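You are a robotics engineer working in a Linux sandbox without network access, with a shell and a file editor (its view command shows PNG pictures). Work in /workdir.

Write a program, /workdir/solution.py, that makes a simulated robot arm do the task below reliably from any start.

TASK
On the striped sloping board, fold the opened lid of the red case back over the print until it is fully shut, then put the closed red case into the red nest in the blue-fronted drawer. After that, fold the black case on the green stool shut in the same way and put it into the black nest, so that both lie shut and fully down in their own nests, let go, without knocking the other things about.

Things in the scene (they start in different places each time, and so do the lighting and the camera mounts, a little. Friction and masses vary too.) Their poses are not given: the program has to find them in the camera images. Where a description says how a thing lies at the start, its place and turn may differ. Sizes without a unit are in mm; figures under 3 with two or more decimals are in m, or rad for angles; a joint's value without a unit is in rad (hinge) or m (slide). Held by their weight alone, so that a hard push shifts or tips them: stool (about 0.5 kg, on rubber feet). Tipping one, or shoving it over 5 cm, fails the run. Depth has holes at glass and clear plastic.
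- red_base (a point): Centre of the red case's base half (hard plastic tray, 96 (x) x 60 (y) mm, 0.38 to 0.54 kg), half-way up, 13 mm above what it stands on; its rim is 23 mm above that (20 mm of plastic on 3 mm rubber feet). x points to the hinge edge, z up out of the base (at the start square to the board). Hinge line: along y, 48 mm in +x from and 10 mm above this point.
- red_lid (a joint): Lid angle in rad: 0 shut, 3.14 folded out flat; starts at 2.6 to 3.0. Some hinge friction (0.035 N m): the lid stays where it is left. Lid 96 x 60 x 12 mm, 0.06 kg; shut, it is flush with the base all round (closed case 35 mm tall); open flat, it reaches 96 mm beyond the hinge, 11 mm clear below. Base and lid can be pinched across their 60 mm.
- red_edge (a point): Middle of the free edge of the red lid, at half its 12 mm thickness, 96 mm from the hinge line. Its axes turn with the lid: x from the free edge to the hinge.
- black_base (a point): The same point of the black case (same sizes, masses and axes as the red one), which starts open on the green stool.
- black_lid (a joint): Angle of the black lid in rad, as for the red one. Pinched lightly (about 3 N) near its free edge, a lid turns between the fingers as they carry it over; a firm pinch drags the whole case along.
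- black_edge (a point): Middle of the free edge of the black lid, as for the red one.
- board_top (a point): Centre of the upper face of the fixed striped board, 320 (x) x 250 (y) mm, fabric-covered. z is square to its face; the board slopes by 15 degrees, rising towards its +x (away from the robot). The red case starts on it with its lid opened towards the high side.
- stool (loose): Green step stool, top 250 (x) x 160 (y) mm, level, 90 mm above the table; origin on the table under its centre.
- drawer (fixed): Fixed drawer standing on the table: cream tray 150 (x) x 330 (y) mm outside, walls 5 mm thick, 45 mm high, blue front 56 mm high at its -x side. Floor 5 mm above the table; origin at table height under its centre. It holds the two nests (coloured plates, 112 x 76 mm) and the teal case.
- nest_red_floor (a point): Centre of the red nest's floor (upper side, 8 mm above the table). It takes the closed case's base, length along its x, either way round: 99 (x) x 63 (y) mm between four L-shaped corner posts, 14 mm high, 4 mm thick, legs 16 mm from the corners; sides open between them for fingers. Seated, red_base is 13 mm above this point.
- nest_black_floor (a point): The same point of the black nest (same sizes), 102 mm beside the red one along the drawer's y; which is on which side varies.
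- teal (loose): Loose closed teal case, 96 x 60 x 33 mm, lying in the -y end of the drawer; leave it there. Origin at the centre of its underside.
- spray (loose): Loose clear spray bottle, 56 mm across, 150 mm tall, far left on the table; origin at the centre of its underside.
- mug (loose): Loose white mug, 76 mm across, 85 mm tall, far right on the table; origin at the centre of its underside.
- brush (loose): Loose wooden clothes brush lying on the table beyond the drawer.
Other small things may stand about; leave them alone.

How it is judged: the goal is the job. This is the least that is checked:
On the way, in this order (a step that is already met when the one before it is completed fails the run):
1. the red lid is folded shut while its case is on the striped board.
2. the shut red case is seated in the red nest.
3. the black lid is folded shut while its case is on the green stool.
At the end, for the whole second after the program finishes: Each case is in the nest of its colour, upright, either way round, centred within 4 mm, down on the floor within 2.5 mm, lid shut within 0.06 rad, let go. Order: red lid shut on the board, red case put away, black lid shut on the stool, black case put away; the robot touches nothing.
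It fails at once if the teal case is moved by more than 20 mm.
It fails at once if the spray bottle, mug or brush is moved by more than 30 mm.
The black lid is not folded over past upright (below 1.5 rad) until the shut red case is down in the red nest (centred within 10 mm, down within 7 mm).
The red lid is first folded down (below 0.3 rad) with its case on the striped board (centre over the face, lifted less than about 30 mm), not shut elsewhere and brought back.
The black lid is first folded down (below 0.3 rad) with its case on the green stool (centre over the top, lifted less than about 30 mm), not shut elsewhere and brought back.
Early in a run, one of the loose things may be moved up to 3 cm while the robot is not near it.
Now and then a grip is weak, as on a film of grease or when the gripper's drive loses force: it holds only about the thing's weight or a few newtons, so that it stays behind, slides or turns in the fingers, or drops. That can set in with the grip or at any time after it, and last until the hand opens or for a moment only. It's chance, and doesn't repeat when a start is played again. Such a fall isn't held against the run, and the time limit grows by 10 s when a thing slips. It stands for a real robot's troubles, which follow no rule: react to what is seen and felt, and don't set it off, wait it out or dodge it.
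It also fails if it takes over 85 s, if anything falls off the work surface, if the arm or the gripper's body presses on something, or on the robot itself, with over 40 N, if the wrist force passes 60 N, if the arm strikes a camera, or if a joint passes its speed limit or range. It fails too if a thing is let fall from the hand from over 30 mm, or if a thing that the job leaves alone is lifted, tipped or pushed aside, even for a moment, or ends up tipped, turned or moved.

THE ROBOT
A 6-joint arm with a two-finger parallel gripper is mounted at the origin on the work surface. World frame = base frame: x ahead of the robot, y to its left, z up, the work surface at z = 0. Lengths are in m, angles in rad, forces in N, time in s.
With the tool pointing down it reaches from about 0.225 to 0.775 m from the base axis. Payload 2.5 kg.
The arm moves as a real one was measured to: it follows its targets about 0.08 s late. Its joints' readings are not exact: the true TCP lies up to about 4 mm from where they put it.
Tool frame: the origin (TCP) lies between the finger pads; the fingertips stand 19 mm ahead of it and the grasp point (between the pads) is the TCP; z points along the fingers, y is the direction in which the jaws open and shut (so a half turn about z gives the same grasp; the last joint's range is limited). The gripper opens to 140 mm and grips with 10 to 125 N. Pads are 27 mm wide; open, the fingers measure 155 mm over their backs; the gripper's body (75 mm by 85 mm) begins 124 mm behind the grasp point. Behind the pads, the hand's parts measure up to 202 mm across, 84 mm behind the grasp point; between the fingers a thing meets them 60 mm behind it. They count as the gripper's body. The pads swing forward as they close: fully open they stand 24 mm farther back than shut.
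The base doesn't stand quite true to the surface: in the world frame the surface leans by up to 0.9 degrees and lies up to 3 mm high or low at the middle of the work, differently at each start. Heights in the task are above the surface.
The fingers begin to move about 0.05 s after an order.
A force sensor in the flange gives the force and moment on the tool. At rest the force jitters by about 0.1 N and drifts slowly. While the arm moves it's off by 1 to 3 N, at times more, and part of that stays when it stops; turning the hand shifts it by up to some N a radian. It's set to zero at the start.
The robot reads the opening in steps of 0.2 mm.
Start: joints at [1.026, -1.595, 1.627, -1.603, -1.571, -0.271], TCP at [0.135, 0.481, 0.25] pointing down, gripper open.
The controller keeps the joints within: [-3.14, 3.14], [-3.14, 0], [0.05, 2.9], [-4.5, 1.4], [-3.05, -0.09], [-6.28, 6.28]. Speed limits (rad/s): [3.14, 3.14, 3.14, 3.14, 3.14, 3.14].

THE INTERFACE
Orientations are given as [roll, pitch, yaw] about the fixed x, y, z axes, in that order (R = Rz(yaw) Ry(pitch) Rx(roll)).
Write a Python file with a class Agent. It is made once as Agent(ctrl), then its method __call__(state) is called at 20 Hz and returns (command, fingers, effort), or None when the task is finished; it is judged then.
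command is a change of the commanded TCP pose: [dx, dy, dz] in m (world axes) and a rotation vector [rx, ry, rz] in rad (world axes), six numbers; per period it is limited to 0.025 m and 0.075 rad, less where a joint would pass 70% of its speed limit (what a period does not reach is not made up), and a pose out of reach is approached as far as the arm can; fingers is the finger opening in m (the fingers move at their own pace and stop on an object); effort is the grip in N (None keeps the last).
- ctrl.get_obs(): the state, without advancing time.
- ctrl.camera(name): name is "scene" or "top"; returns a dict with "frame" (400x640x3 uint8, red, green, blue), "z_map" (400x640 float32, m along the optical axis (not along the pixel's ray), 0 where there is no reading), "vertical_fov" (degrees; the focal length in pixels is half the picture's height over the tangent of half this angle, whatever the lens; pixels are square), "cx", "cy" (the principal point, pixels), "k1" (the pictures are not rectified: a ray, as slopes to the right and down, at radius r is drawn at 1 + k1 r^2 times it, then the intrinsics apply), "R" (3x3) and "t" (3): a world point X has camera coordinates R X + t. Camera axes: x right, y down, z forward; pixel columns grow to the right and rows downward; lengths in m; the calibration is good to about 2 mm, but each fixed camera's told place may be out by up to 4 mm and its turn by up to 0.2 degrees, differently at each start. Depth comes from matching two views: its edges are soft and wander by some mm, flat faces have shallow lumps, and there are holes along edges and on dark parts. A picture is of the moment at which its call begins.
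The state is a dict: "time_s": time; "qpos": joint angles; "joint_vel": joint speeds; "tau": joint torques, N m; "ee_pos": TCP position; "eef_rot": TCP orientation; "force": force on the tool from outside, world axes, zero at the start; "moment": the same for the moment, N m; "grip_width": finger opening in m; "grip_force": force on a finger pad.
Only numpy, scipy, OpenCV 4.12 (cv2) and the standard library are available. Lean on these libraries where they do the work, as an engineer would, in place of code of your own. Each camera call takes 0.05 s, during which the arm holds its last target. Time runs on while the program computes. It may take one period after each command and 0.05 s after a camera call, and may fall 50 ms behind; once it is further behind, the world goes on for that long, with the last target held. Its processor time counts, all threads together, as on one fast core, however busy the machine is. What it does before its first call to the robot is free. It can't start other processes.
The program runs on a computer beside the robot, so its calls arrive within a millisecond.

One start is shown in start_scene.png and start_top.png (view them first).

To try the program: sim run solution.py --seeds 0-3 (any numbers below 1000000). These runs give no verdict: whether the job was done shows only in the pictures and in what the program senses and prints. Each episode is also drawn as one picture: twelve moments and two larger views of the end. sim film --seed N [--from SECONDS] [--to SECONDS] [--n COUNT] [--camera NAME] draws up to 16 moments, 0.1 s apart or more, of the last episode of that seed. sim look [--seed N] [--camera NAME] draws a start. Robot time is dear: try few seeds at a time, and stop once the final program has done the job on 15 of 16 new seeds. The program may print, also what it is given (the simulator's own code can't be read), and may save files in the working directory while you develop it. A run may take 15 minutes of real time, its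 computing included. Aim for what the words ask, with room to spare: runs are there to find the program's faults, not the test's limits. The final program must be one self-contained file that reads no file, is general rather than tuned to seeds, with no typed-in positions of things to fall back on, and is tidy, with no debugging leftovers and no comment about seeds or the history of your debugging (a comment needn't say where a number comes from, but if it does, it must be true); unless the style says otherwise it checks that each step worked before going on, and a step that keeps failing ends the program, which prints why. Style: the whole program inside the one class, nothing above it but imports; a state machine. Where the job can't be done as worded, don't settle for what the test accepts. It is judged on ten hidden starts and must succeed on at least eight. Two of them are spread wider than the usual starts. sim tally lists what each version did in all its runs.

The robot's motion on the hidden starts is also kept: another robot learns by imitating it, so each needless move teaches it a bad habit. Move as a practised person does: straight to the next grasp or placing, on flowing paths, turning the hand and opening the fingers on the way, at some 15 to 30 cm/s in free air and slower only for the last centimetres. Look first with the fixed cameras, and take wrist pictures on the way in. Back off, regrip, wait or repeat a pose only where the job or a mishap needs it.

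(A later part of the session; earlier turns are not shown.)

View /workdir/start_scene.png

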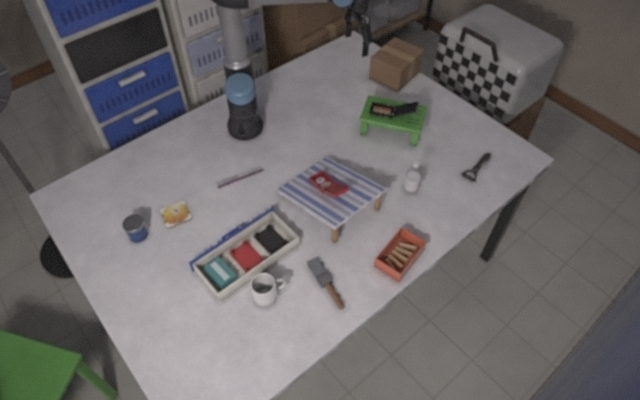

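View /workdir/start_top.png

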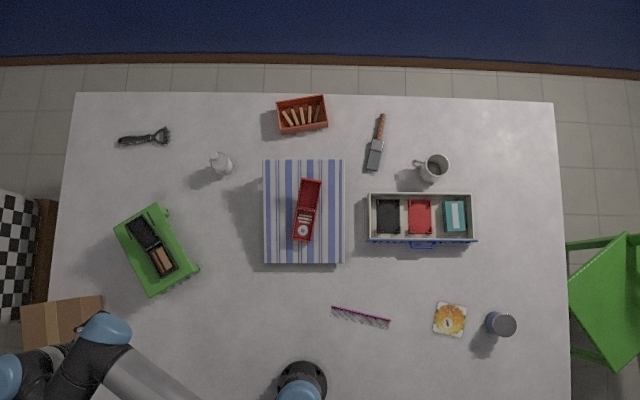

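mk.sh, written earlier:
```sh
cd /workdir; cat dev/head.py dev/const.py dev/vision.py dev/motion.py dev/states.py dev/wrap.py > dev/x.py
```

```bash
cd /workdir && cat -n solution.py | sed -n 1,430p
```

```bash
cd /workdir && cat -n solution.py | sed -n 430,900p
```

```bash
cd /workdir && cat dev/v5.py dev/mk.sh dev/inject.py dev/plans.py; ls dev
```

```text
     1	import cv2
     2	import numpy as np
     3	from scipy.spatial.transform import Rotation
     4	
     5	
     6	class Agent:
     7	    """Folds the red and then the black case shut and seats each in its nest.
     8	
     9	    A state machine. Each state is a generator that yields once per control period and
    10	    returns the next state, or None when the program is over:
    11	
    12	        survey -> reach_lid -> pinch_lid -> fold_lid -> clear_lid -> press_lid -> grip_case
    13	               -> carry -> seat -> let_go -> reach_lid (next case) or withdraw
    14	
    15	    A state whose check fails leads to stand_back -> find_again -> reach_lid or reach_case.
    16	
    17	    A case's place is (x, y, yaw, lid angle) on a plane z = a x + b y + c, kept as (a, b, c).
    18	    Its frame has the origin under the middle of the base and x towards the hinge.
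    19	    """
    20	
    21	    DT = 0.05
    22	    MAX_MISHAPS = 4
    23	    LATE = 60.0                     # after this time there is none to spare for a second look
    24	
    25	    # Sizes of the things.
    26	    LENGTH, WIDTH, FEET, RIM, LID = 0.096, 0.060, 0.003, 0.023, 0.012
    27	    NEST_FLOOR, POST, NEST_PITCH, STOOL = 0.008, 0.014, 0.102, 0.090
    28	
    29	    # Sizes of the robot.
    30	    MID_REACH = 0.5
    31	    TIP = 0.017                     # fingertips ahead of the TCP at the opening used for pressing
    32	    LEVER = 0.28                    # force sensor to fingertips
    33	    CAP = ((0.0396, 0.3477, 0.0150),    # rings of the wrist cap: radius, distance behind the TCP, slant
    34	           (0.0358, 0.3763, 0.0049))
    35	    CAP_BIAS = (0.0006, 0.0017)     # mean error of sighting the cap, measured by touch
    36	
    37	    # Colour scores: what counts as a case's colour, and the least step that counts as an edge.
    38	    COLOURED = {"red": 0.15, "black": 0.38}
    39	    EDGE_STEP = {"red": 0.03, "black": 0.06, "cyan": 0.015, "blue": 0.03}
    40	
    41	    # Handling.
    42	    PINCH_RADIUS, PINCH_FORCE, GRIP_FORCE = 0.085, 2.6, 22.0
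    43	    LEAD = 0.005                    # the hand's arc is this much wider than the lid's, for the pads' slip
    44	    AJAR = 0.25                     # lid angle at which the pinch hands over to the press
    45	    HOVER = 0.068                   # fingertip height that clears a lid left ajar
    46	    HOLD = 0.021                    # TCP above the feet of a held case
    47	    EASE_OFF = 0.002                # from a post to the middle of the nest's play, with the fingers' give
    48	    CREEP = 0.012                   # speed at which to meet something hard
    49	    FELT, KNOCK = 2.5, 14.0         # force steps that count as a touch and as a collision
    50	
    51	    def __init__(self, ctrl):
    52	        cv2.setNumThreads(1)
    53	        self.ctrl = ctrl
    54	        self.rays, self.depth_scale = None, 1.0
    55	        self.seen_gap = np.zeros(2)     # where the camera sees the hand, less where the arm says it is
    56	        self.level_gap = 0.0            # how much higher things are felt than seen
    57	        self.felt_gap = np.zeros(3)     # where the case is felt, less where it was expected
    58	        self.forces = []
    59	        self.pos = self.rot = None      # commanded pose
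    60	        self.fingers, self.effort = 0.14, 10.0
    61	        self.colour, self.mishaps = "red", 0
    62	        self.phase = self.survey()
    63	
    64	    def __call__(self, state):
    65	        self.state = state
    66	        self.forces = self.forces[-9:] + [np.array(state["force"])]
    67	        if self.pos is None:
    68	            self.pos, self.rot = np.array(state["ee_pos"]), self.axes_of(state)
    69	        pos, rot = self.pos, self.rot
    70	        while True:
    71	            try:
    72	                next(self.phase)
    73	            except StopIteration as end:
    74	                if end.value is None:
    75	                    return None
    76	                self.phase = end.value()
    77	            else:
    78	                return np.r_[self.pos - pos, self.turn_between(rot, self.rot)], self.fingers, self.effort
    79	
    80	    # -------------------------------------------------------------------- states
    81	
    82	    def survey(self):
    83	        """Find the table, the board, the nests and the red case."""
    84	        for _ in range(3):
    85	            view = self.look()
    86	            yield
    87	            self.find_table(view)
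    88	            self.board, self.stool, self.nests = self.find_board(view), self.find_stool(view), self.find_nests(view)
    89	            if self.board and self.stool and self.nests and self.find_open_case(view, *self.board):
    90	                self.note_things(view)
    91	                return self.reach_lid
    92	        return self.give_up("the board, the stool, the nests and the open case are not all to be seen")
    93	
    94	    def reach_lid(self):
    95	        """Bring the open fingers round the lid, near its free edge."""
    96	        arrived = yield from self.reach(lambda: self.pinch_point(self.case[3]), 0.084)
    97	        return self.pinch_lid if arrived else self.mishap("the hand met something on its way to the lid")
    98	
    99	    def pinch_lid(self):
   100	        """Close until one pad touches, centre the hand on the lid, and pinch it lightly."""
   101	        self.fingers = self.WIDTH + 0.014
   102	        yield from self.wait(0.15)
   103	        self.free_force, self.free_moment = self.state["force"], self.state["moment"]
   104	        while self.state["grip_force"] < 0.1 and self.fingers > self.WIDTH:
   105	            self.fingers = max(self.fingers - 0.0015, self.WIDTH)
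   106	            yield
   107	        if self.fingers > self.WIDTH:
   108	            aside = np.sign(self.side_force()) * (self.state["grip_width"] - self.WIDTH) / 2
   109	            self.felt_gap = self.felt_gap + aside * self.case_pose()[1][:, 1]
   110	            self.pos, self.fingers = self.pinch_point(self.case[3]), self.WIDTH
   111	        yield from self.wait(0.15)
   112	        for _ in range(12):
   113	            if self.keep_pinch() > 0.75 * self.PINCH_FORCE:
   114	                break
   115	            yield
   116	        return self.fold_lid if self.state["grip_force"] > 0.5 else self.mishap("the lid is not between the fingers")
   117	
   118	    def fold_lid(self):
   119	        """Carry the lid over its hinge, giving way to forces that would drag the case."""
   120	        origin, axes = self.case_pose()
   121	        hinge, across = origin + axes @ self.lid_point(0, 0, 0), axes[:, 1]
   122	        angles = np.linspace(self.case[3], self.AJAR, 60)
   123	        spokes = np.c_[-np.cos(angles), 0 * angles, np.sin(angles)] @ axes.T
   124	        path = np.array([self.pinch_point(a) for a in angles]) + self.LEAD * (spokes - spokes[0])
   125	        give, empty = np.zeros(3), 0
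   126	        for point, left, _ in self.timed(path, 0.16):
   127	            outward = self.state["ee_pos"] - hinge
   128	            outward -= (outward @ across) * across
   129	            outward /= np.linalg.norm(outward)
   130	            give += 4e-5 * self.side_force() * across
   131	            give += 1.2e-4 * ((self.state["force"] - self.free_force) @ outward) * outward
   132	            self.pos = point + give
   133	            self.keep_pinch()
   134	            empty = empty + 1 if self.state["grip_force"] < 0.1 else 0
   135	            if empty > 3 and left > 0.02:
   136	                return self.mishap("the lid slipped out of the fingers")
   137	            yield
   138	        self.felt_gap = self.felt_gap + (give @ across) * across
   139	        return self.clear_lid
   140	
   141	    def clear_lid(self):
   142	        """Let go of the nearly shut lid and bring the fingertips together over its middle."""
   143	        self.fingers = self.WIDTH + 0.008
   144	        yield
   145	        for left in self.travel([], lambda: (self.over_case(self.HOVER + self.TIP), self.rot)):
   146	            if left < 0.001:
   147	                self.fingers = 0.04
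   148	            yield
   149	        together = yield from self.wait(0.4, lambda: self.state["grip_width"] < self.WIDTH - 0.004)
   150	        return self.press_lid if together else self.mishap("the lid still stands up between the fingers")
   151	
   152	    def press_lid(self):
   153	        """Press the lid home. The height at which it stops shows that it is shut."""
   154	        up, shut = self.case_pose()[1][:, 2], self.RIM + self.LID + self.TIP
   155	        margin = 0.012 if self.mishaps else 0.008 if self.colour == "red" else 0.006
   156	        yield from self.travel([], lambda: (self.over_case(shut + margin), self.rot), last=self.CREEP)
   157	        felt = yield from self.touch(-up, margin + 0.008, self.CREEP, 0.002)
   158	        if felt is None:
   159	            return self.mishap("there is no lid under the fingertips")
   160	        error = (felt - self.over_case(shut)) @ up
   161	        if error > margin + 0.001:
   162	            return self.mishap("the lid does not go down")
   163	        if self.plane is self.board[0]:
   164	            self.level_gap += error / up[2]
   165	        else:
   166	            self.felt_gap = self.felt_gap + error * up
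   167	        return self.next_case if self.mishaps and self.lies_in_nest() else self.grip_case
   168	
   169	    def grip_case(self):
   170	        """Take base and lid together, across the middle."""
   171	        up = self.case_pose()[1][:, 2]
   172	        self.fingers = self.WIDTH + (0.018 if self.mishaps else 0.013)
   173	        yield from self.wait(0.4, lambda: self.state["grip_width"] > self.WIDTH + 0.004)
   174	        if self.mishaps:
   175	            yield from self.touch(-up, (self.pos - self.over_case(self.HOLD)) @ up, 0.018, 0.001)
   176	        else:
   177	            yield from self.travel([], lambda: (self.over_case(self.HOLD), self.rot))
   178	        self.hold = (self.pos - self.over_case(0)) @ up
   179	        if self.hold > self.HOLD + 0.012:
   180	            return self.mishap("there is no room for the fingers beside the case")
   181	        self.fingers, self.effort = self.WIDTH - 0.015, self.GRIP_FORCE
   182	        yield from self.wait(0.6, lambda: self.state["grip_force"] > 0.8 * self.GRIP_FORCE)
   183	        return self.carry if self.holding() else self.mishap("the fingers have no firm hold on the case")
   184	
   185	    def carry(self):
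   186	        """Carry the case low over what lies between, and tip one corner into the nest."""
   187	        self.tipped = self.nest_pose()[1] @ self.turn((0.2, -0.13, 0))
   188	        self.inset = np.array([0.009, 0.005, 0.0])
   189	        hand, goal = self.hand_for(self.tipped), self.entry_point()
   190	        height = max(self.tallest(self.pos, goal, lifted=True) + self.hold + 0.03, self.pos[2] + 0.035)
   191	        vias = [self.along_tool(self.pos, self.rot, height), np.append(goal[:2], height)]
   192	        sighted, lift_off = False, self.state["time_s"] + 0.6
   193	        for left in self.travel(vias, lambda: (self.entry_point(), hand), self.CREEP, (0.04, 0.05), 0.05):
   194	            if not self.holding():
   195	                return self.mishap("the case slipped in the fingers")
   196	            if self.state["time_s"] > lift_off and self.knocked():
   197	                return self.mishap("the case met something on its way to the nest")
   198	            if left < 0.06 and not sighted:
   199	                self.sight_hand()
   200	                sighted = True
   201	            yield
   202	        return self.seat
   203	
   204	    def seat(self):
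   205	        """Feel the low corner down into the nest and against two posts, then lay the case flat.
   206	
   207	        The nest leaves less play than the camera and the arm are good for.
   208	        """
   209	        axes = self.nest_pose()[1]
   210	        x, y, z = axes.T
   211	        tipped_at = yield from self.touch(-z, 0.018, 0.016, 0.004)
   212	        if tipped_at is None:
   213	            return self.mishap("the nest is not felt under the case")
   214	        for i, (way, beyond) in enumerate(((x, 0.015), (y, 0.009))):
   215	            if (yield from self.touch(-way, self.inset[i] + beyond, 0.018, self.EASE_OFF)) is None:
   216	                self.inset[i] += 0.007
   217	                retry = self.holding() and self.inset.sum() < 0.022
   218	                return self.reenter if retry else self.mishap("the nest's posts are not felt")
   219	        hand, turn, arm = self.rot, self.turn_between(self.tipped, axes), self.low_corner()
   220	        corner = self.pos + arm
   221	        for share in self.ease(np.linspace(0, 1, 13)[1:]):
   222	            self.rot = self.turn(share * turn) @ hand
   223	            self.pos = corner - self.turn(share * turn) @ arm
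   224	            yield
   225	            if self.knocked():
   226	                return self.mishap("the case does not go flat in the nest")
   227	        flat_at = yield from self.touch(-z, 0.012, self.CREEP, 0.0003)
   228	        if flat_at is None or not self.holding():
   229	            return self.mishap("the nest's floor is not felt")
   230	        corner_height = (tipped_at + arm - flat_at) @ z + self.hold
   231	        if not 0.006 < corner_height < 0.0145:
   232	            return self.mishap("the case did not come down on the nest's floor")
   233	        return self.let_go
   234	
   235	    def reenter(self):
   236	        """The low corner came down on a post: bring it in again further from that post."""
   237	        yield from self.travel([self.pos + (0, 0, 0.01)], lambda: (self.entry_point(), self.rot), self.CREEP)
   238	        return self.seat
   239	
   240	    def let_go(self):
   241	        """Open the fingers. A case that was picked up leaning may have been held askew, so look at it again."""
   242	        self.fingers = self.WIDTH + 0.014
   243	        free = yield from self.wait(0.6, lambda: self.state["grip_width"] > self.WIDTH + 0.005)
   244	        if not free:
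   245	            return self.mishap("the fingers do not open")
   246	        taken_square = any(self.plane is plane for plane in (self.board[0], self.stool[0], self.table))
   247	        self.spot = self.pos[:2]
   248	        return self.next_case if taken_square or self.state["time_s"] > self.LATE else self.stand_back
   249	
   250	    def next_case(self):
   251	        """Look afresh for the black case, now that the red one is put away."""
   252	        if self.colour == "black":
   253	            return self.withdraw
   254	        self.colour, self.mishaps, self.spot = "black", 0, self.stool[1]
   255	        view = self.look()
   256	        yield
   257	        self.stool = self.find_stool(view) or self.stool
   258	        if not self.find_open_case(view, *self.stool):
   259	            return self.stand_back
   260	        return self.reach_lid
   261	
   262	    def withdraw(self):
   263	        goal = self.pos + (0, 0, 0.07)
   264	        yield from self.travel([], lambda: (goal, self.rot))
   265	        print("Both cases are shut and in their nests.")
   266	
   267	    def mishap(self, reason):
   268	        """Stop, note where the case was lost, and count the failure."""
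   269	        print(f"{self.state['time_s']:.1f} s, {self.colour} case: {reason}.")
   270	        self.mishaps += 1
   271	        self.reason, self.pos = reason, np.array(self.state["ee_pos"])
   272	        self.spot = self.pos[:2]
   273	        return self.stand_back
   274	
   275	    def give_up(self, reason):
   276	        print(f"Stopped at the {self.colour} case: {reason}.")
   277	
   278	    def stand_back(self):
   279	        """Set down what is still held and take the arm out of the camera's way."""
   280	        if self.effort == self.GRIP_FORCE and abs(self.state["grip_width"] - self.WIDTH) < 0.006:
   281	            yield from self.wait(0.2)
   282	            yield from self.touch(np.array([0, 0, -1.0]), self.pos[2] - 0.015, 0.018, 0.001,
   283	                                  lambda: self.state["grip_width"] < self.WIDTH - 0.006)
   284	        if self.state["grip_width"] > self.WIDTH - 0.006:
   285	            self.fingers = max(self.fingers, self.WIDTH + 0.016)
   286	        self.effort = 10.0
   287	        yield from self.wait(0.25)
   288	        bearing = np.arctan2(self.spot[1], self.spot[0])
   289	        bearing += -0.8 if bearing > 0.45 else 0.7
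   290	        goal = np.array([0.3 * np.cos(bearing), 0.3 * np.sin(bearing), max(self.pos[2], 0.27)])
   291	        hand = self.hand_for(self.frame(np.array([0, 0, 1.0]), np.arctan2(self.rot[1, 0], self.rot[0, 0])))
   292	        yield from self.travel([self.along_tool(self.pos, self.rot, goal[2])], lambda: (goal, hand), span=(0.07, 0))
   293	        if self.mishaps > self.MAX_MISHAPS:
   294	            return self.give_up(f"too many mishaps, the last being that {self.reason}")
   295	        return self.find_again
   296	
   297	    def find_again(self):
   298	        """Find the case wherever it now lies and take up the job from there."""
   299	        for _ in range(3):
   300	            yield from self.wait(0.1)
   301	            view = self.look()
   302	            if not self.find_lost_case(view):
   303	                continue
   304	            if not self.room_for_hand(view):
   305	                return self.give_up("it lies where the hand does not fit")
   306	            return self.reach_lid if self.case[3] > 0.5 else self.reach_case
   307	        return self.give_up("it is not to be seen lying the right way up")
   308	
   309	    def reach_case(self):
   310	        """Bring the fingertips over a case that is shut or only ajar."""
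   311	        arrived = yield from self.reach(lambda: self.over_case(self.HOVER + self.TIP), 0.04)
   312	        return self.press_lid if arrived else self.mishap("the hand met something on its way to the case")
   313	
   314	    # ------------------------------------------------------------ places to go to
   315	
   316	    def arm_pose(self, plane, place):
   317	        """Origin and axes of something the camera saw, as the arm's readings would put it."""
   318	        origin, axes = self.pose_on(plane, *place[:3])
   319	        return origin - np.append(self.seen_gap + self.CAP_BIAS, -self.level_gap), axes
   320	
   321	    def case_pose(self):
   322	        origin, axes = self.arm_pose(self.plane, self.case)
   323	        return origin + self.felt_gap, axes
   324	
   325	    def nest_pose(self):
   326	        return self.arm_pose(self.table + (0, 0, self.NEST_FLOOR), self.nests[self.colour])
   327	
   328	    def over_case(self, height):
   329	        origin, axes = self.case_pose()
   330	        return origin + height * axes[:, 2]
   331	
   332	    def pinch_point(self, angle):
   333	        origin, axes = self.case_pose()
   334	        return origin + axes @ (self.lid_point(angle, self.PINCH_RADIUS, self.LID / 2) + (0, 0, 0.003))
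   335	
   336	    def low_corner(self):
   337	        """From the TCP to the point of the tipped case's lowest corner that meets the posts' top edges."""
   338	        return self.tipped @ (-self.LENGTH / 2, -self.WIDTH / 2, self.FEET + 0.0085 - self.hold)
   339	
   340	    def entry_point(self):
   341	        origin, axes = self.nest_pose()
   342	        corner = self.inset + (-self.LENGTH / 2, -self.WIDTH / 2, self.POST + 0.0055)
   343	        return origin + axes @ corner - self.low_corner()
   344	
   345	    def lies_in_nest(self):
   346	        origin, axes = self.nest_pose()
   347	        offset = (self.over_case(0) - origin) @ axes
   348	        return np.abs(offset[:2]).max() < 0.008 and offset[2] < 0.0035
   349	
   350	    def hand_for(self, axes):
   351	        """Hand pointing down on axes with its jaws across them, whichever way is the smaller turn."""
   352	        return max((axes * (1, -1, -1), axes * (-1, 1, -1)), key=lambda hand: hand[:, 0] @ self.rot[:, 0])
   353	
   354	    def tallest(self, a, b, lifted=False):
   355	        """Height of the tallest thing near the straight way from a to b."""
   356	        if lifted:
   357	            origin, axes = self.pose_on(self.plane, *self.case[:3])
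   358	            local = (self.things - origin) @ axes - (self.LENGTH / 2, 0, 0)
   359	            self.things = self.things[(np.abs(local[:, :2]) > (0.14, 0.07)).any(1) | (local[:, 2] < 0.006)]
   360	        way, spots = (b - a)[:2], self.things[:, :2] - a[:2]
   361	        along = np.clip(spots @ way / (way @ way + 1e-9), 0, 1)
   362	        near = np.linalg.norm(spots - along[:, None] * way, axis=1) < 0.11
   363	        return np.sort(np.r_[np.zeros(4), self.things[near, 2]])[-4]
   364	
   365	    # --------------------------------------------------------------------- touch
   366	
   367	    def holding(self):
   368	        return abs(self.state["grip_width"] - self.WIDTH) < 0.005 and self.state["grip_force"] > self.GRIP_FORCE / 2
   369	
   370	    def force_step(self):
   371	        """Change of the force over the last few periods, in which the sensor's offset cancels."""
   372	        return self.forces[-1] - np.median(self.forces, axis=0)
   373	
   374	    def knocked(self):
   375	        return np.linalg.norm(self.force_step()) > self.KNOCK
   376	
   377	    def side_force(self):
   378	        """Force on the fingertips along the hinge, from the moment, which is the steadier reading."""
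   379	        return (self.state["moment"] - self.free_moment) @ self.case_pose()[1][:, 0] / self.LEVER
   380	
   381	    def keep_pinch(self):
   382	        """The least grip is too firm for the lid, so trim the opening instead. Returns the pinch felt."""
   383	        pinch = self.state["grip_force"] - abs(self.side_force()) / 2
   384	        step = np.clip(3e-5 * (pinch - self.PINCH_FORCE), -1e-4, 1e-4)
   385	        self.fingers = max(self.fingers + step, self.WIDTH - 0.001)
   386	        return pinch
   387	
   388	    def touch(self, direction, reach, speed, back, lost=lambda: False):
   389	        """Creep along direction until something is felt, then ease back. Returns where, or None."""
   390	        self.forces = self.forces[-1:]
   391	        for _ in range(int(np.ceil(reach / (speed * self.DT)))):
   392	            self.pos = self.pos + direction * speed * self.DT
   393	            yield
   394	            if lost():
   395	                break
   396	            if self.force_step() @ direction < -self.FELT:
   397	                felt = self.pos + direction * ((self.state["ee_pos"] - self.pos) @ direction)
   398	                self.pos = felt - back * direction
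   399	                yield from self.wait(0.15)
   400	                return felt
   401	        return None
   402	
   403	    # -------------------------------------------------------------------- motion
   404	
   405	    def wait(self, seconds, done=lambda: False):
   406	        for _ in range(round(seconds / self.DT)):
   407	            if done():
   408	                break
   409	            yield
   410	        return done()
   411	
   412	    def reach(self, target, opening):
   413	        """Go over everything and down on target(), looking again on the way in. False if knocked."""
   414	        self.felt_gap = np.zeros(3)
   415	        hand = self.hand_for(self.case_pose()[1])
   416	        over = target() - 0.07 * hand[:, 2]
   417	        height = max(over[2], self.tallest(self.pos, over) + 0.05)
   418	        vias = [self.along_tool(over, hand, height)]
   419	        if self.pos[2] < height - 0.05:
   420	            vias.insert(0, np.append(self.pos[:2], height))
   421	        looks, facing = [0.06, 0.2], np.diag(self.case_pose()[1].T @ hand).round()
   422	        for left in self.travel(vias, lambda: (target(), self.case_pose()[1] * facing), span=(0.07, 0.06)):
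   423	            if self.knocked():
   424	                return False
   425	            if left < 0.3:
   426	                self.fingers, self.effort = opening, 10.0
   427	            if looks and left < looks[-1]:
   428	                looks.pop()
   429	                view = self.sight_hand()
   430	                if self.colour == "red":        # the dark arm would be taken for the black case
```

```text
   430	                if self.colour == "red":        # the dark arm would be taken for the black case
   431	                    self.follow_case(view)
   432	            yield
   433	        return True
   434	
   435	    def travel(self, vias, aim, last=0.0, span=(0.0, 0.0), radius=0.06):
   436	        """Move by way of vias to the pose aim(), which may change on the way. Yields the distance left."""
   437	        start, (goal, hand) = self.rot, aim()
   438	        turn = self.turn_between(start, hand)
   439	        shift, twist = np.zeros(3), np.zeros(3)
   440	        path = self.rounded([self.pos, *vias, goal], radius)
   441	        for point, left, share in self.timed(path, 0.27, last, np.linalg.norm(turn), span):
   442	            now, now_hand = aim()
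   443	            shift += 0.3 * (now - goal - shift)
   444	            twist += 0.3 * (self.turn_between(hand, now_hand) - twist)
   445	            self.pos, self.rot = point + shift, self.turn(twist) @ self.turn(share * turn) @ start
   446	            yield left
   447	
   448	    @staticmethod
   449	    def rounded(points, radius):
   450	        """Dense path through points, its corners rounded off."""
   451	        path, t = [points[:1]], np.linspace(0, 1, 15)[:, None]
   452	        for a, b, c in zip(points, points[1:], points[2:]):
   453	            a = b + (a - b) * min(0.5, radius / (np.linalg.norm(a - b) + 1e-9))
   454	            c = b + (c - b) * min(0.5, radius / (np.linalg.norm(c - b) + 1e-9))
   455	            path.append((1 - t) ** 2 * a + 2 * t * (1 - t) * b + t ** 2 * c)
   456	        return np.vstack(path + [points[-1:]])
   457	
   458	    def timed(self, path, speed, last=0.0, turn=0.0, span=(0.0, 0.0)):
   459	        """Points of a path, one per period, with the distance left and the share of the turn made.
   460	
   461	        The path ends at the speed last. The turn leaves out the lengths span at its two ends.
   462	        """
   463	        arc = np.r_[0, np.cumsum(np.linalg.norm(np.diff(path, axis=0), axis=1) + 1e-9)]
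   464	        s, step = np.linspace(0, arc[-1], 200, retstep=True)
   465	        first, end = min(span[0], 0.25 * s[-1]), max(s[-1] - span[1], 0.6 * s[-1])
   466	        share = self.ease(np.clip((s - first) / (end - first), 0, 1))
   467	        turn_rate, speeding, slowing = 1.2, 0.6, 0.35
   468	        limit = np.minimum(speed, turn_rate * step / (turn * np.gradient(share) + 1e-12))
   469	        limit = np.minimum.reduce([limit, np.sqrt(2 * speeding * s), np.sqrt(last ** 2 + 2 * slowing * (s[-1] - s))])
   470	        times = np.r_[0, np.cumsum(2 * step / (limit[1:] + limit[:-1]))]
   471	        for t in np.linspace(0, times[-1], int(np.ceil(times[-1] / self.DT)) + 1)[1:]:
   472	            at = np.interp(t, times, s)
   473	            yield np.array([np.interp(at, arc, axis) for axis in path.T]), s[-1] - at, np.interp(at, s, share)
   474	
   475	    # ------------------------------------------------------------ finding things
   476	
   477	    def find_table(self, view):
   478	        """Fit the table, and scale the depth so that the table lies at zero in the middle of the work."""
   479	        def fit():
   480	            points = view["points"][::3, ::3].reshape(-1, 3)
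   481	            near = (np.abs(points[:, 2]) < 0.025) & (np.hypot(points[:, 0], points[:, 1]) < 0.9)
   482	            return self.fit_plane(points[near], (0.012, 0.007, 0.006))
   483	
   484	        eye = view["eye"]
   485	        scale = float(eye[2] / (eye[2] - fit() @ (self.MID_REACH, 0, 1)))
   486	        self.depth_scale *= scale
   487	        view["points"] = eye + (view["points"] - eye) * scale
   488	        self.table = fit()
   489	
   490	    def find_board(self, view):
   491	        """Plane and middle of the striped board: the raised patch that has the most blue on it."""
   492	        height = self.above(view["points"], self.table)
   493	        raised = (height > 0.03) & (height < 0.16) & (view["green"] < 0.06)
   494	        patches = self.blobs(cv2.erode(raised.astype(np.uint8), np.ones((3, 3))), 2000)
   495	        if not patches:
   496	            return None
   497	        face = max(patches, key=lambda patch: (view["blue"][patch] > 0.1).sum())
   498	        case = cv2.dilate((view["red"] > self.COLOURED["red"]).astype(np.uint8), np.ones((5, 5)))
   499	        case = cv2.morphologyEx(case, cv2.MORPH_CLOSE, np.ones((13, 13)))
   500	        points = view["points"][face & (case == 0)]
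   501	        return self.fit_plane(points, (0.015, 0.008, 0.006)), np.median(points[:, :2], axis=0)
   502	
   503	    def find_stool(self, view):
   504	        """Plane and middle of the stool's top."""
   505	        points = view["points"][view["green"] > 0.08]
   506	        points = points[np.abs(self.above(points, self.table) - self.STOOL) < 0.012]
   507	        points = points[np.hypot(points[:, 0], points[:, 1]) < 0.9]
   508	        return (self.table + (0, 0, self.STOOL), np.median(points[:, :2], axis=0)) if len(points) > 500 else None
   509	
   510	    def find_nests(self, view):
   511	        """Place (x, y, yaw) of each nest, from the two plates, with the heading of the drawer's long front."""
   512	        height = self.above(view["points"], self.table)
   513	        for patch in self.blobs((view["red"] > self.COLOURED["red"]) & (height < 0.025), 400):
   514	            centre, yaw, length, width = self.rectangle(view["points"][patch])
   515	            if abs(length - 0.112) > 0.025 or abs(width - 0.076) > 0.02:
   516	                continue
   517	            yaw = (yaw + np.pi / 2) % np.pi - np.pi / 2
   518	            dark = {}
   519	            for shift in (-self.NEST_PITCH, self.NEST_PITCH):
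   520	                plate = self.nest_boxes(*centre, yaw, shift)[0]
   521	                dark[shift] = self.sample(view["black"], self.project(view, (plate + plate.mean(0)) / 2)).mean()
   522	            shift = max(dark, key=dark.get)
   523	            front = lambda p: self.drawer_front(*p, min(shift, 0))
   524	            (_, _, yaw), _ = self.fit_outline(view, [("blue", front)], (*centre, yaw), (0.02, 0.001, 0.2), (8, 4, 2, 2))
   525	            parts = [("red", lambda p: self.nest_boxes(*p, 0)), ("black", lambda p: self.nest_boxes(*p, shift))]
   526	            p, agree = self.fit_outline(view, parts, (*centre, yaw), (0.03, 0.03, 0.002), cover=front((*centre, yaw)))
   527	            if dark[shift] > 0.3 and agree > 45:
   528	                return {"red": p, "black": p + shift * np.array([-np.sin(p[2]), np.cos(p[2]), 0])}
   529	        return None
   530	
   531	    def coloured_patches(self, view, where, least):
   532	        """Patches of the case's colour, with the print filled in and thin strays cut off."""
   533	        mask = where & (view[self.colour] > self.COLOURED[self.colour])
   534	        if self.colour == "black":
   535	            neutral = np.maximum.reduce([view[hue] for hue in ("red", "green", "blue", "cyan")]) < 0.06
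   536	            mask &= neutral | (view["black"] > 0.55)
   537	        mask = cv2.morphologyEx(mask.astype(np.uint8), cv2.MORPH_CLOSE, np.ones((5, 5)))
   538	        cv2.drawContours(mask, cv2.findContours(mask, cv2.RETR_EXTERNAL, cv2.CHAIN_APPROX_SIMPLE)[0], -1, 1, cv2.FILLED)
   539	        return self.blobs(cv2.morphologyEx(mask, cv2.MORPH_OPEN, np.ones((7, 7))), least)
   540	
   541	    def find_open_case(self, view, plane, middle):
   542	        """Find the opened case that stands on plane, not far from middle."""
   543	        height = self.above(view["points"], plane)
   544	        near = (np.abs(view["points"][..., 0] - middle[0]) < 0.26) & (np.abs(view["points"][..., 1] - middle[1]) < 0.26)
   545	        patches = self.coloured_patches(view, near & (height > 0.004) & (height < 0.12), 300)
   546	        if not patches:
   547	            return False
   548	        points = view["points"][max(patches, key=np.sum) & (height > 0.004)]
   549	        return self.settle(view, plane, points, self.best_guess(view, plane, points, (2.6, 2.8, 3.0))[1]) > 30
   550	
   551	    def find_lost_case(self, view):
   552	        """Find the case near self.spot: standing with its lid at any angle, or shut and leaning."""
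   553	        cloud = view["points"]
   554	        height = self.above(cloud, self.table)
   555	        to_nest = np.min([np.linalg.norm(cloud[..., :2] - nest[:2], axis=2) for nest in self.nests.values()], axis=0)
   556	        where = (height > np.where(to_nest < 0.075, 0.026, 0.012)) & (height < 0.26)
   557	        patches = self.coloured_patches(view, where & (np.hypot(cloud[..., 0], cloud[..., 1]) > 0.2), 250)
   558	        if not patches:
   559	            return False
   560	        patch = min(patches, key=lambda p: np.linalg.norm(np.nanmean(cloud[p], axis=0)[:2] - self.spot))
   561	        points = cloud[patch & where]
   562	        around = cloud[cv2.dilate(patch.astype(np.uint8), np.ones((17, 17))) > patch]
   563	        guesses = [(self.misfit(view, plane, place, points) + 0.0005, place, plane)
   564	                   for plane, place in self.leaning_guesses(cloud, patch & where)]
   565	        if np.nanmedian(to_nest[patch]) > 0.07:
   566	            for plane in (self.board[0], self.stool[0], self.table):
   567	                if (np.abs(self.above(around, plane)) < 0.006).mean() > 0.15:
   568	                    guesses.append((*self.best_guess(view, plane, points, np.linspace(0, np.pi, 22)), plane))
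   569	        if not guesses:
   570	            return False
   571	        misfit, place, plane = min(guesses, key=lambda guess: guess[0])
   572	        self.settle(view, plane, points, place)
   573	        return misfit < 0.009
   574	
   575	    def leaning_guesses(self, cloud, patch):
   576	        """Plane and place of a shut case whose top is the flat face in patch, if there is such a face."""
   577	        inner = cv2.erode(patch.astype(np.uint8), np.ones((7, 7))) > 0
   578	        if inner.sum() < 60:
   579	            return []
   580	        top = self.fit_plane(cloud[inner], (0.012, 0.008, 0.005))
   581	        flat = (patch & (np.abs(self.above(cloud, top)) < 0.007)).astype(np.uint8)
   582	        flat = cv2.morphologyEx(cv2.morphologyEx(flat, cv2.MORPH_CLOSE, np.ones((3, 3))), cv2.MORPH_OPEN, np.ones((7, 7)))
   583	        faces = self.blobs(flat, 250)
   584	        if not faces or self.normal_of(top)[2] < 0.75:
   585	            return []
   586	        points = cloud[max(faces, key=np.sum) & patch]
   587	        if np.linalg.norm(top[:2] - self.table[:2]) < 0.07:     # no more tilt than the depth's lumps make
   588	            top = self.table + (0, 0, np.median(self.above(points, self.table)))
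   589	        up, height = self.normal_of(top), self.RIM + self.LID
   590	        centre = points.mean(0) - height * up
   591	        return [(top - (0, 0, height / up[2]), np.array([*centre[:2], self.rectangle(points)[1], 0.0]))]
   592	
   593	    def settle(self, view, plane, points, place):
   594	        """Refine a guess into the case's place. Returns the number of edge points that agree."""
   595	        for reaches in ((5, 3), (2, 2)):
   596	            if place[3] > 2.3:
   597	                place[3] = self.lid_angle(points, plane, place)
   598	            place, agree = self.fit_case(view, plane, place, reaches)
   599	        self.plane, self.case = plane, place
   600	        return agree
   601	
   602	    def best_guess(self, view, plane, points, angles):
   603	        """Of both ways round and the given lid angles, the place that best fits the points, with its misfit."""
   604	        centre, heading, _, _ = self.rectangle(points)
   605	        guesses = []
   606	        for yaw in (heading, heading + np.pi):
   607	            origin, axes = self.pose_on(plane, *centre, yaw)
   608	            ends = np.percentile((points - origin) @ axes[:, 0], (1, 99))
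   609	            for angle in angles:
   610	                beyond = max(0.0, *(self.lid_point(angle, self.LENGTH, out)[0] - self.LENGTH / 2 for out in (0, self.LID)))
   611	                place = np.array([*(origin + (ends.mean() - beyond / 2) * axes[:, 0])[:2], yaw, angle])
   612	                guesses.append((self.misfit(view, plane, place, points), place))
   613	        return min(guesses, key=lambda guess: guess[0])
   614	
   615	    def misfit(self, view, plane, place, points):
   616	        """Sum of the points' distance from a case at place, the depth seen through it, and print on its lid."""
   617	        outside, through, (base, lid) = [], [], self.case_boxes(plane, *place)
   618	        for corners in (base, lid):
   619	            edges = corners[[4, 2, 1]] - corners[0]
   620	            inside = np.clip((points - corners[0]) @ edges.T / (edges ** 2).sum(1), 0, 1) @ edges + corners[0]
   621	            outside.append(np.linalg.norm(points - inside, axis=1))
   622	            spots = corners.mean(0) + 0.7 * (corners - corners.mean(0))
   623	            through.append(spots[:, 2] - self.sample(view["points"], self.project(view, spots))[0, :, 2] - 0.006)
   624	        spots = lid[0] + self.box(np.linspace(0.2, 0.8, 7), np.linspace(0.3, 0.7, 4), (0.5,)) @ (lid[[4, 2, 1]] - lid[0])
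   625	        printed = (self.sample(view[self.colour], self.project(view, spots)) < self.COLOURED[self.colour]).mean()
   626	        return np.min(outside, axis=0).clip(0, 0.02).mean() + np.nan_to_num(through).clip(0, 0.02).mean() + 0.005 * printed
   627	
   628	    def lid_angle(self, points, plane, place):
   629	        """Angle of an opened lid, from the depth of its hollow inside."""
   630	        origin, axes = self.pose_on(plane, *place[:3])
   631	        local = (points - origin) @ axes - self.lid_point(0, 0, 0)
   632	        radius = np.hypot(local[:, 0], local[:, 2])
   633	        inner = (local[:, 0] > 0.02) & (radius > 0.04) & (radius < 0.085) & (np.abs(local[:, 1]) < 0.02)
   634	        angles = np.pi - np.arctan2(local[inner, 2], local[inner, 0]) - np.arcsin(0.009 / radius[inner])
   635	        return np.median(angles) if len(angles) > 20 else place[3]
   636	
   637	    def fit_case(self, view, plane, place, reaches):
   638	        """Fit the case's outline, leaving out what of it lies against the nest of the same colour."""
   639	        parts = [(self.colour, lambda p: self.case_boxes(plane, *p))]
   640	        nest = self.nest_boxes(*self.nests[self.colour], 0).reshape(1, -1, 3)
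   641	        return self.fit_outline(view, parts, place, (0.01, 0.01, 0.1, 0.015), reaches, cover=nest)
   642	
   643	    def follow_case(self, view):
   644	        """Take up a new place if what is visible of the case shows that it has been moved."""
   645	        boxes, span = self.case_boxes(self.plane, *self.case), 14
   646	        pixels = self.project(view, boxes).round().astype(np.int32)
   647	        u, v, width, height = cv2.boundingRect(pixels.reshape(-1, 2))
   648	        shape = np.zeros((height, width), np.float32)
   649	        for corners in pixels:
   650	            cv2.fillConvexPoly(shape, cv2.convexHull(corners - np.int32((u, v))), 1)
   651	        window = np.dstack(np.meshgrid(np.arange(-span, width + span) + u, np.arange(-span, height + span) + v))
   652	        level = self.above(self.sample(view["points"], window), self.plane)
   653	        coloured = self.sample(view[self.colour], window) > self.COLOURED[self.colour]
   654	        evidence = np.where(coloured, (level > 0) & (level < 0.13), -1.0 * (level < 0.01)).astype(np.float32)
   655	        score = cv2.matchTemplate(evidence, shape, cv2.TM_CCORR)
   656	        _, best, _, at = cv2.minMaxLoc(score)
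   657	        if best - score[span, span] < 40:
   658	            return
   659	        middle, *nudged = self.project(view, boxes.mean((0, 1)) + 0.01 * np.eye(3, k=-1))
   660	        shift = 0.01 * np.linalg.solve((nudged - middle).T, np.subtract(at, span))
   661	        place, agree = self.fit_case(view, self.plane, self.case + (*shift, 0, 0), (4, 2, 2))
   662	        if agree > max(20, self.fit_case(view, self.plane, self.case, (1,))[1]):
   663	            self.case = place
   664	
   665	    def room_for_hand(self, view):
   666	        """Whether the space beside the case is clear where the hand widens above its pads."""
   667	        origin, axes = self.pose_on(self.plane, *self.case[:3])
   668	        x, y, z = ((view["points"].reshape(-1, 3) - origin) @ axes).T
   669	        beside = (np.abs(x) < 0.025) & (np.abs(y) > 0.04) & (np.abs(y) < np.minimum(0.025 + 0.55 * z, 0.085))
   670	        return (beside & (z > 0.06) & (z < 0.2)).sum() < 15
   671	
   672	    def note_things(self, view):
   673	        """Keep the points of all that stands on the table, without the arm and its blurred edges."""
   674	        z = view["points"][..., 2]
   675	        arm = cv2.dilate((z > 0.22).astype(np.uint8), np.ones((9, 9)))
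   676	        self.things = view["points"][::2, ::2][((z > 0.02) & (arm == 0))[::2, ::2]]
   677	
   678	    def sight_hand(self):
   679	        """Take a picture. Where it shows the wrist's blue cap tells how camera and arm disagree."""
   680	        cap = self.cap_shape(self.ctrl.get_obs())
   681	        view = self.look()
   682	        gap, agree = self.fit_outline(view, [("cyan", lambda p: cap + (*p, 0))], self.seen_gap, (0.01, 0.01))
   683	        if agree >= 18:
   684	            self.seen_gap = gap
   685	        return view
   686	
   687	    # ------------------------------------------------------------------ pictures
   688	
   689	    def look(self):
   690	        """A picture from the top camera, with its world points (NaN without depth) and colour scores."""
   691	        view = dict(self.ctrl.camera("top"))
   692	        rows, cols = view["z_map"].shape
   693	        view["f"] = rows / 2 / np.tan(np.radians(view["vertical_fov"]) / 2)
   694	        if self.rays is None:
   695	            u, v = np.meshgrid(np.arange(cols) - view["cx"], np.arange(rows) - view["cy"])
   696	            u, v = (u / view["f"]).astype(np.float32), (v / view["f"]).astype(np.float32)
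   697	            scale = np.ones_like(u)
   698	            for _ in range(6):
   699	                scale = 1 + np.float32(view["k1"]) * (u ** 2 + v ** 2) / scale ** 2
   700	            self.rays = cv2.transform(np.dstack([u / scale, v / scale, np.ones_like(u)]), view["R"].T)
   701	        view["eye"] = (-view["R"].T @ view["t"]).astype(np.float32)
   702	        depth = np.where(view["z_map"] > 0, view["z_map"] * self.depth_scale, np.float32(np.nan))
   703	        view["points"] = self.rays * depth[..., None] + view["eye"]
   704	        light = np.median(view["frame"][rows // 3::4, cols // 4:-cols // 4:4, 1])
   705	        r, g, b = cv2.split(view["frame"] / np.float32(light))
   706	        view.update(red=r - g - np.abs(g - b), green=g - np.maximum(r, b), blue=b - r,
   707	                    cyan=np.minimum(g, b) - r, black=1 - np.maximum(np.maximum(r, g), b))
   708	        return view
   709	
   710	    @staticmethod
   711	    def project(view, points):
   712	        p = points @ view["R"].T + view["t"]
   713	        slopes = p[..., :2] / p[..., 2:]
   714	        slopes = slopes * (1 + view["k1"] * (slopes ** 2).sum(-1, keepdims=True))
   715	        return slopes * view["f"] + (view["cx"], view["cy"])
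   716	
   717	    @staticmethod
   718	    def sample(image, pixels):
   719	        pixels = np.array(pixels, np.float32, ndmin=3)
   720	        return cv2.remap(image, pixels, None, cv2.INTER_LINEAR, borderMode=cv2.BORDER_REPLICATE)
   721	
   722	    @staticmethod
   723	    def blobs(mask, least):
   724	        count, labels, stats, _ = cv2.connectedComponentsWithStats(mask.astype(np.uint8))
   725	        return [labels == i for i in range(1, count) if stats[i, cv2.CC_STAT_AREA] >= least]
   726	
   727	    def outline(self, view, solids, cover):
   728	        """Visible silhouette of convex solids: its points as weights over their corners, and outward normals."""
   729	        pixels = self.project(view, solids).astype(np.float32)
   730	        hulls = [cv2.convexHull(p, returnPoints=False).ravel() for p in pixels]
   731	        shapes = [p[hull] for p, hull in zip(pixels, hulls)]
   732	        shapes += [cv2.convexHull(self.project(view, solid).astype(np.float32)) for solid in cover]
   733	        weights, normals = [], []
   734	        for k, hull in enumerate(hulls):
   735	            for i, j in zip(hull, np.roll(hull, -1)):
   736	                edge = pixels[k, j] - pixels[k, i]
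   737	                length = float(np.hypot(*edge))
   738	                normal, count = np.array([edge[1], -edge[0]]) / length, int(length / 2)
   739	                for s in (np.arange(count) + 0.5) / max(count, 1):
   740	                    probe = (pixels[k, i] + s * edge + 0.3 * normal).tolist()
   741	                    if all(cv2.pointPolygonTest(shape, probe, False) < 0 for shape in shapes):
   742	                        weights.append(np.zeros(pixels.shape[:2]))
   743	                        weights[-1][k, [i, j]] = 1 - s, s
   744	                        normals.append(normal)
   745	        if not weights:
   746	            return (), ()
   747	        weights, normals = np.reshape(weights, (len(weights), -1)), np.array(normals)
   748	        points = weights @ solids.reshape(-1, 3)
   749	        beside = self.sample(view["points"], self.project(view, points) + 2 * normals)[0]
   750	        hidden = beside[:, 2] > points[:, 2] + 0.06
   751	        return weights[~hidden], normals[~hidden]
   752	
   753	    def fit_outline(self, view, parts, start, spread, reaches=(5, 3, 2), cover=()):
   754	        """Move a model's silhouette onto the picture's colour edges, searching reaches pixels in turn.
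   755	
   756	        parts are pairs of a colour and a function from the parameters to solids; spread is how far
   757	        the parameters may be from start. Returns them and the number of edge points that agree.
   758	        """
   759	        p, agree, stiffness = np.array(start, float), 0, np.diag(1 / np.square(spread))
   760	        for reach in reaches:
   761	            steps = np.arange(-reach - 1, reach + 1.1, 0.5)
   762	            rows, gaps = [], []
   763	            for colour, model in parts:
   764	                weights, normals = self.outline(view, model(p), cover)
   765	                if not len(weights):
   766	                    return p, 0
   767	                pixels, *moved = [self.project(view, weights @ model(p + nudge).reshape(-1, 3))
   768	                                  for nudge in 1e-4 * np.eye(len(p) + 1, len(p), -1)]
   769	                profile = self.sample(view[colour], pixels[:, None] + steps[:, None] * normals[:, None])
   770	                profile = np.maximum.accumulate(profile[:, ::-1], axis=1)[:, ::-1]
   771	                fall, middle = profile[:, :-2] - profile[:, 2:], steps[1:-1]
   772	                share = fall ** 2 * (np.abs(middle - middle[fall.argmax(1), None]) < 1.3) + 1e-9
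   773	                clear = fall.max(1) > self.EDGE_STEP[colour]
   774	                gaps.append((share @ middle / share.sum(1))[clear])
   775	                rows.append(((moved - pixels) * normals).sum(2).T[clear] / 1e-4)
   776	            rows, gaps, step = np.vstack(rows), np.concatenate(gaps), np.zeros(len(p))
   777	            for scale in (reach, reach / 2, 0.7, 0.7):
   778	                trust = 1 / (1 + ((gaps - rows @ step) / scale) ** 2)
   779	                step = np.linalg.solve((rows.T * trust) @ rows + stiffness,
   780	                                       rows.T @ (trust * gaps) + stiffness @ (start - p))
   781	            p += step
   782	            agree = int((np.abs(gaps - rows @ step) < 1).sum())
   783	        return p, agree
   784	
   785	    # -------------------------------------------------------------------- shapes
   786	
   787	    def lid_point(self, angle, along, out):
   788	        """Case-frame place of a point of the lid: along from the hinge, out from the lid's rim."""
   789	        c, s = np.cos(angle), np.sin(angle)
   790	        return np.array([self.LENGTH / 2 - along * c + out * s, 0.0, self.RIM + along * s + out * c])
   791	
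   792	    def case_boxes(self, plane, x, y, yaw, angle):
   793	        origin, axes = self.pose_on(plane, x, y, yaw)
   794	        sides = (-self.WIDTH / 2, self.WIDTH / 2)
   795	        base = self.box((-self.LENGTH / 2, self.LENGTH / 2), sides, (self.FEET, self.RIM))
   796	        lid = [self.lid_point(angle, along, out) + (0, side, 0)
   797	               for along in (0, self.LENGTH) for side in sides for out in (0, self.LID)]
   798	        return np.array([base, lid]) @ axes.T + origin
   799	
   800	    def nest_boxes(self, x, y, yaw, shift):
   801	        """Plate and corner posts of the nest that lies shift to the left of the given place."""
   802	        origin, axes = self.pose_on(self.table, x, y, yaw)
   803	        posts = (self.NEST_FLOOR, self.NEST_FLOOR + self.POST)
   804	        boxes = [self.box((-0.056, 0.056), (-0.038, 0.038), (0.005, self.NEST_FLOOR))]
   805	        boxes += [self.box((i * 0.0335, i * 0.0535), (j * 0.0155, j * 0.0355), posts)
   806	                  for i in (-1, 1) for j in (-1, 1)]
   807	        return (np.array(boxes) + (0, shift, 0)) @ axes.T + origin
   808	
   809	    def drawer_front(self, x, y, yaw, shift):
   810	        """The blue front of the drawer whose middle lies shift to the left of the given place."""
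   811	        origin, axes = self.pose_on(self.table, x, y, yaw)
   812	        return (self.box((-0.083, -0.075), (-0.17, 0.17), (0, 0.056))[None] + (0, shift, 0)) @ axes.T + origin
   813	
   814	    def cap_shape(self, state):
   815	        """The wrist's blue cap: a cone on the tool axis that does not turn with the last joint."""
   816	        axes = self.axes_of(state) @ self.turn((0, 0, -state["qpos"][5]))
   817	        around = np.linspace(0, 2 * np.pi, 20, endpoint=False)
   818	        c, s = np.cos(around), np.sin(around)
   819	        rings = [np.c_[radius * c, radius * s, slant * c - back] for radius, back, slant in self.CAP]
   820	        return np.vstack(rings)[None] @ axes.T + state["ee_pos"]
   821	
   822	    # ------------------------------------------------------------------ geometry
   823	
   824	    @staticmethod
   825	    def ease(share):
   826	        return share ** 2 * (3 - 2 * share)
   827	
   828	    @staticmethod
   829	    def turn(vector):
   830	        return Rotation.from_rotvec(vector).as_matrix()
   831	
   832	    @staticmethod
   833	    def turn_between(a, b):
   834	        return Rotation.from_matrix(b @ a.T).as_rotvec()
   835	
   836	    @staticmethod
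   837	    def axes_of(state):
   838	        return Rotation.from_euler("xyz", state["eef_rot"]).as_matrix()
   839	
   840	    @staticmethod
   841	    def along_tool(point, hand, height):
   842	        """The point at height on the hand's axis through point."""
   843	        return point + hand[:, 2] * (height - point[2]) / hand[2, 2]
   844	
   845	    @staticmethod
   846	    def box(xs, ys, zs):
   847	        return np.array([(x, y, z) for x in xs for y in ys for z in zs])
   848	
   849	    @staticmethod
   850	    def rectangle(points):
   851	        """Centre, heading of the long side, length and width of points seen from above."""
   852	        centre, (a, b), degrees = cv2.minAreaRect(points[:, :2].astype(np.float32))
   853	        return np.array(centre), np.radians(degrees + (90 if b > a else 0)), max(a, b), min(a, b)
   854	
   855	    @staticmethod
   856	    def frame(normal, yaw):
   857	        """Axes with z along normal and x heading towards yaw as seen from above."""
   858	        x = np.array([np.cos(yaw), np.sin(yaw), 0.0])
   859	        x[2] = -(x @ normal) / normal[2]
   860	        x /= np.linalg.norm(x)
   861	        return np.column_stack([x, np.cross(normal, x), normal])
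   862	
   863	    @staticmethod
   864	    def normal_of(plane):
   865	        normal = np.array([-plane[0], -plane[1], 1.0])
   866	        return normal / np.linalg.norm(normal)
   867	
   868	    @staticmethod
   869	    def above(points, plane):
   870	        a, b, c = plane.tolist()
   871	        return points[..., 2] - a * points[..., 0] - b * points[..., 1] - c
   872	
   873	    def pose_on(self, plane, x, y, yaw):
   874	        return np.array([x, y, plane @ (x, y, 1.0)]), self.frame(self.normal_of(plane), yaw)
   875	
   876	    def fit_plane(self, points, bands):
   877	        """Least squares, keeping only the points within each of the narrowing bands in turn."""
   878	        keep = points
   879	        for band in (*bands, np.inf):
   880	            plane = np.linalg.lstsq(np.c_[keep[:, :2], np.ones(len(keep))], keep[:, 2], rcond=None)[0]
   881	            keep = points[np.abs(self.above(points, plane)) < band]
   882	        return plane
```

```text
import sys,time;sys.path[:0]=['dev','.']
from u import *
from solution import *
np.set_printoptions(precision=3,suppress=True,linewidth=200)
class C:
    def camera(s,n): return s.v
T=[]
for tag in sys.argv[1:]:
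    rows,shots,V=pickle.load(open(f'data/run_{tag}.pkl','rb'));a=Agent(C());a.__dict__.update(V)
    for n,ph,st,c,col,case,plane in shots:
        if ph!='find_again': continue
        a.ctrl.v=c;v=a.look();a.colour=col
        a.spot=[r for r in rows if r[0]['time_s']<st['time_s'] and r[1] not in('stand_back','find_again')][-1][0]['ee_pos'][:2]
        def mf(*x):
            m=Agent.misfit(a,*x);M.append(m);return m
        M=[];a.misfit=mf;ok=a.find_lost_case(v);print(np.min(M+[9]).round(4),end=' ')
        if not hasattr(a,'case') or abs(a.case[0])>1 or (st['time_s']-getattr(a,'lt',0))<1: print('skip');continue
        a.lt=st['time_s']
        if not hasattr(a,'case'): print('none');continue
        print(tag,round(st['time_s'],1),ok,a.case,a.plane[:2],'h',a.above(a.pose_on(a.plane,*a.case[:3])[0],a.table).round(4),a.nests[col])
        bx=a.case_boxes(a.plane,*a.case);c0=a.project(v,bx).reshape(-1,2).mean(0).astype(int);S=4;sl=np.s_[c0[1]-40:c0[1]+40,c0[0]-40:c0[0]+40]
        im=cv2.convertScaleAbs(cv2.resize(v['frame'][sl][...,::-1],None,fx=S,fy=S,interpolation=cv2.INTER_CUBIC),alpha=1.6)
        w,n=a.outline(v,bx,())
        for z in a.project(v,w@bx.reshape(-1,3)): cv2.circle(im,tuple(((z-c0+40.5)*S).astype(int).tolist()),1,(0,255,255),-1)
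        h=np.nan_to_num(v['points'][sl][...,2]-bx[0,:,2].min()+.02)
        T+=[im,cv2.resize(cv2.applyColorMap((h/.09*255).clip(0,255).astype('u1'),cv2.COLORMAP_TURBO),None,fx=S,fy=S,interpolation=0)]
while len(T)%6: T.append(T[0]*0)
cv2.imwrite('pics/lost.png',np.vstack([np.hstack(T[i:i+6]) for i in range(0,len(T),6)]))
cd /workdir; cat solution.py dev/wrap.py $1 > dev/x.py


Logged = Agent
class Agent(Logged):
    """Fakes a greasy grip: a light position pinch, with the pad force reported as normal."""
    def __init__(s,c):
        Logged.__init__(s,c); s.t0=None; s.weak=False; s.done=set(); s.plan=None
    def __call__(s,st):
        if s.weak:
            st=dict(st); s.gf=st['grip_force']
            if st['grip_width']>.058: st['grip_force']=22.
        out=Logged.__call__(s,st)
        if out is None: return None
        if s.plan is None and s.shots:
            s.plan=PLANS.get('%05d'%(abs(s.shots[0][3]['t'][0])*1e7%1e5),{})
        if s.phase.__name__=='carry' and s.colour not in s.done and s.colour in s.plan:
            s.t0=s.t0 or st['time_s']
            if st['time_s']-s.t0>=s.plan[s.colour][0]:
                s.weak=True; s.w=s.plan[s.colour][1]; s.gf=5; s.done.add(s.colour); s.t0=None; print('  inject',round(st['time_s'],2),st['ee_pos']*1e3)
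        if s.weak:
            if out[1]>.06 or s.gf==0: s.weak=False
            else: return out[0],s.w,10.
        return out
exec(open('/workdir/dev/plans.py').read())
PLANS={'88785':{'red':(0,.0598),'black':(0,.0599)},'79034':{'red':(.4,.06),'black':(1.3,.06)},'16382':{'red':(1.8,.06),'black':(3.1,.06)},'64019':{'red':(1.0,.06),'black':(.6,.06)}}
cap.py
capfit.py
capfit2.py
const.py
e1.py
e2.py
f2.py
fold2d.py
head.py
inject.py
lev.py
log.py
mk.sh
motion.py
plans.py
prof.py
reg.py
states.py
tv.py
u.py
v.py
v2.py
v3.py
v4.py
v5.py
v6.py
v7.py
v8.py
v9.py
vision.py
wrap.py
x.py
```

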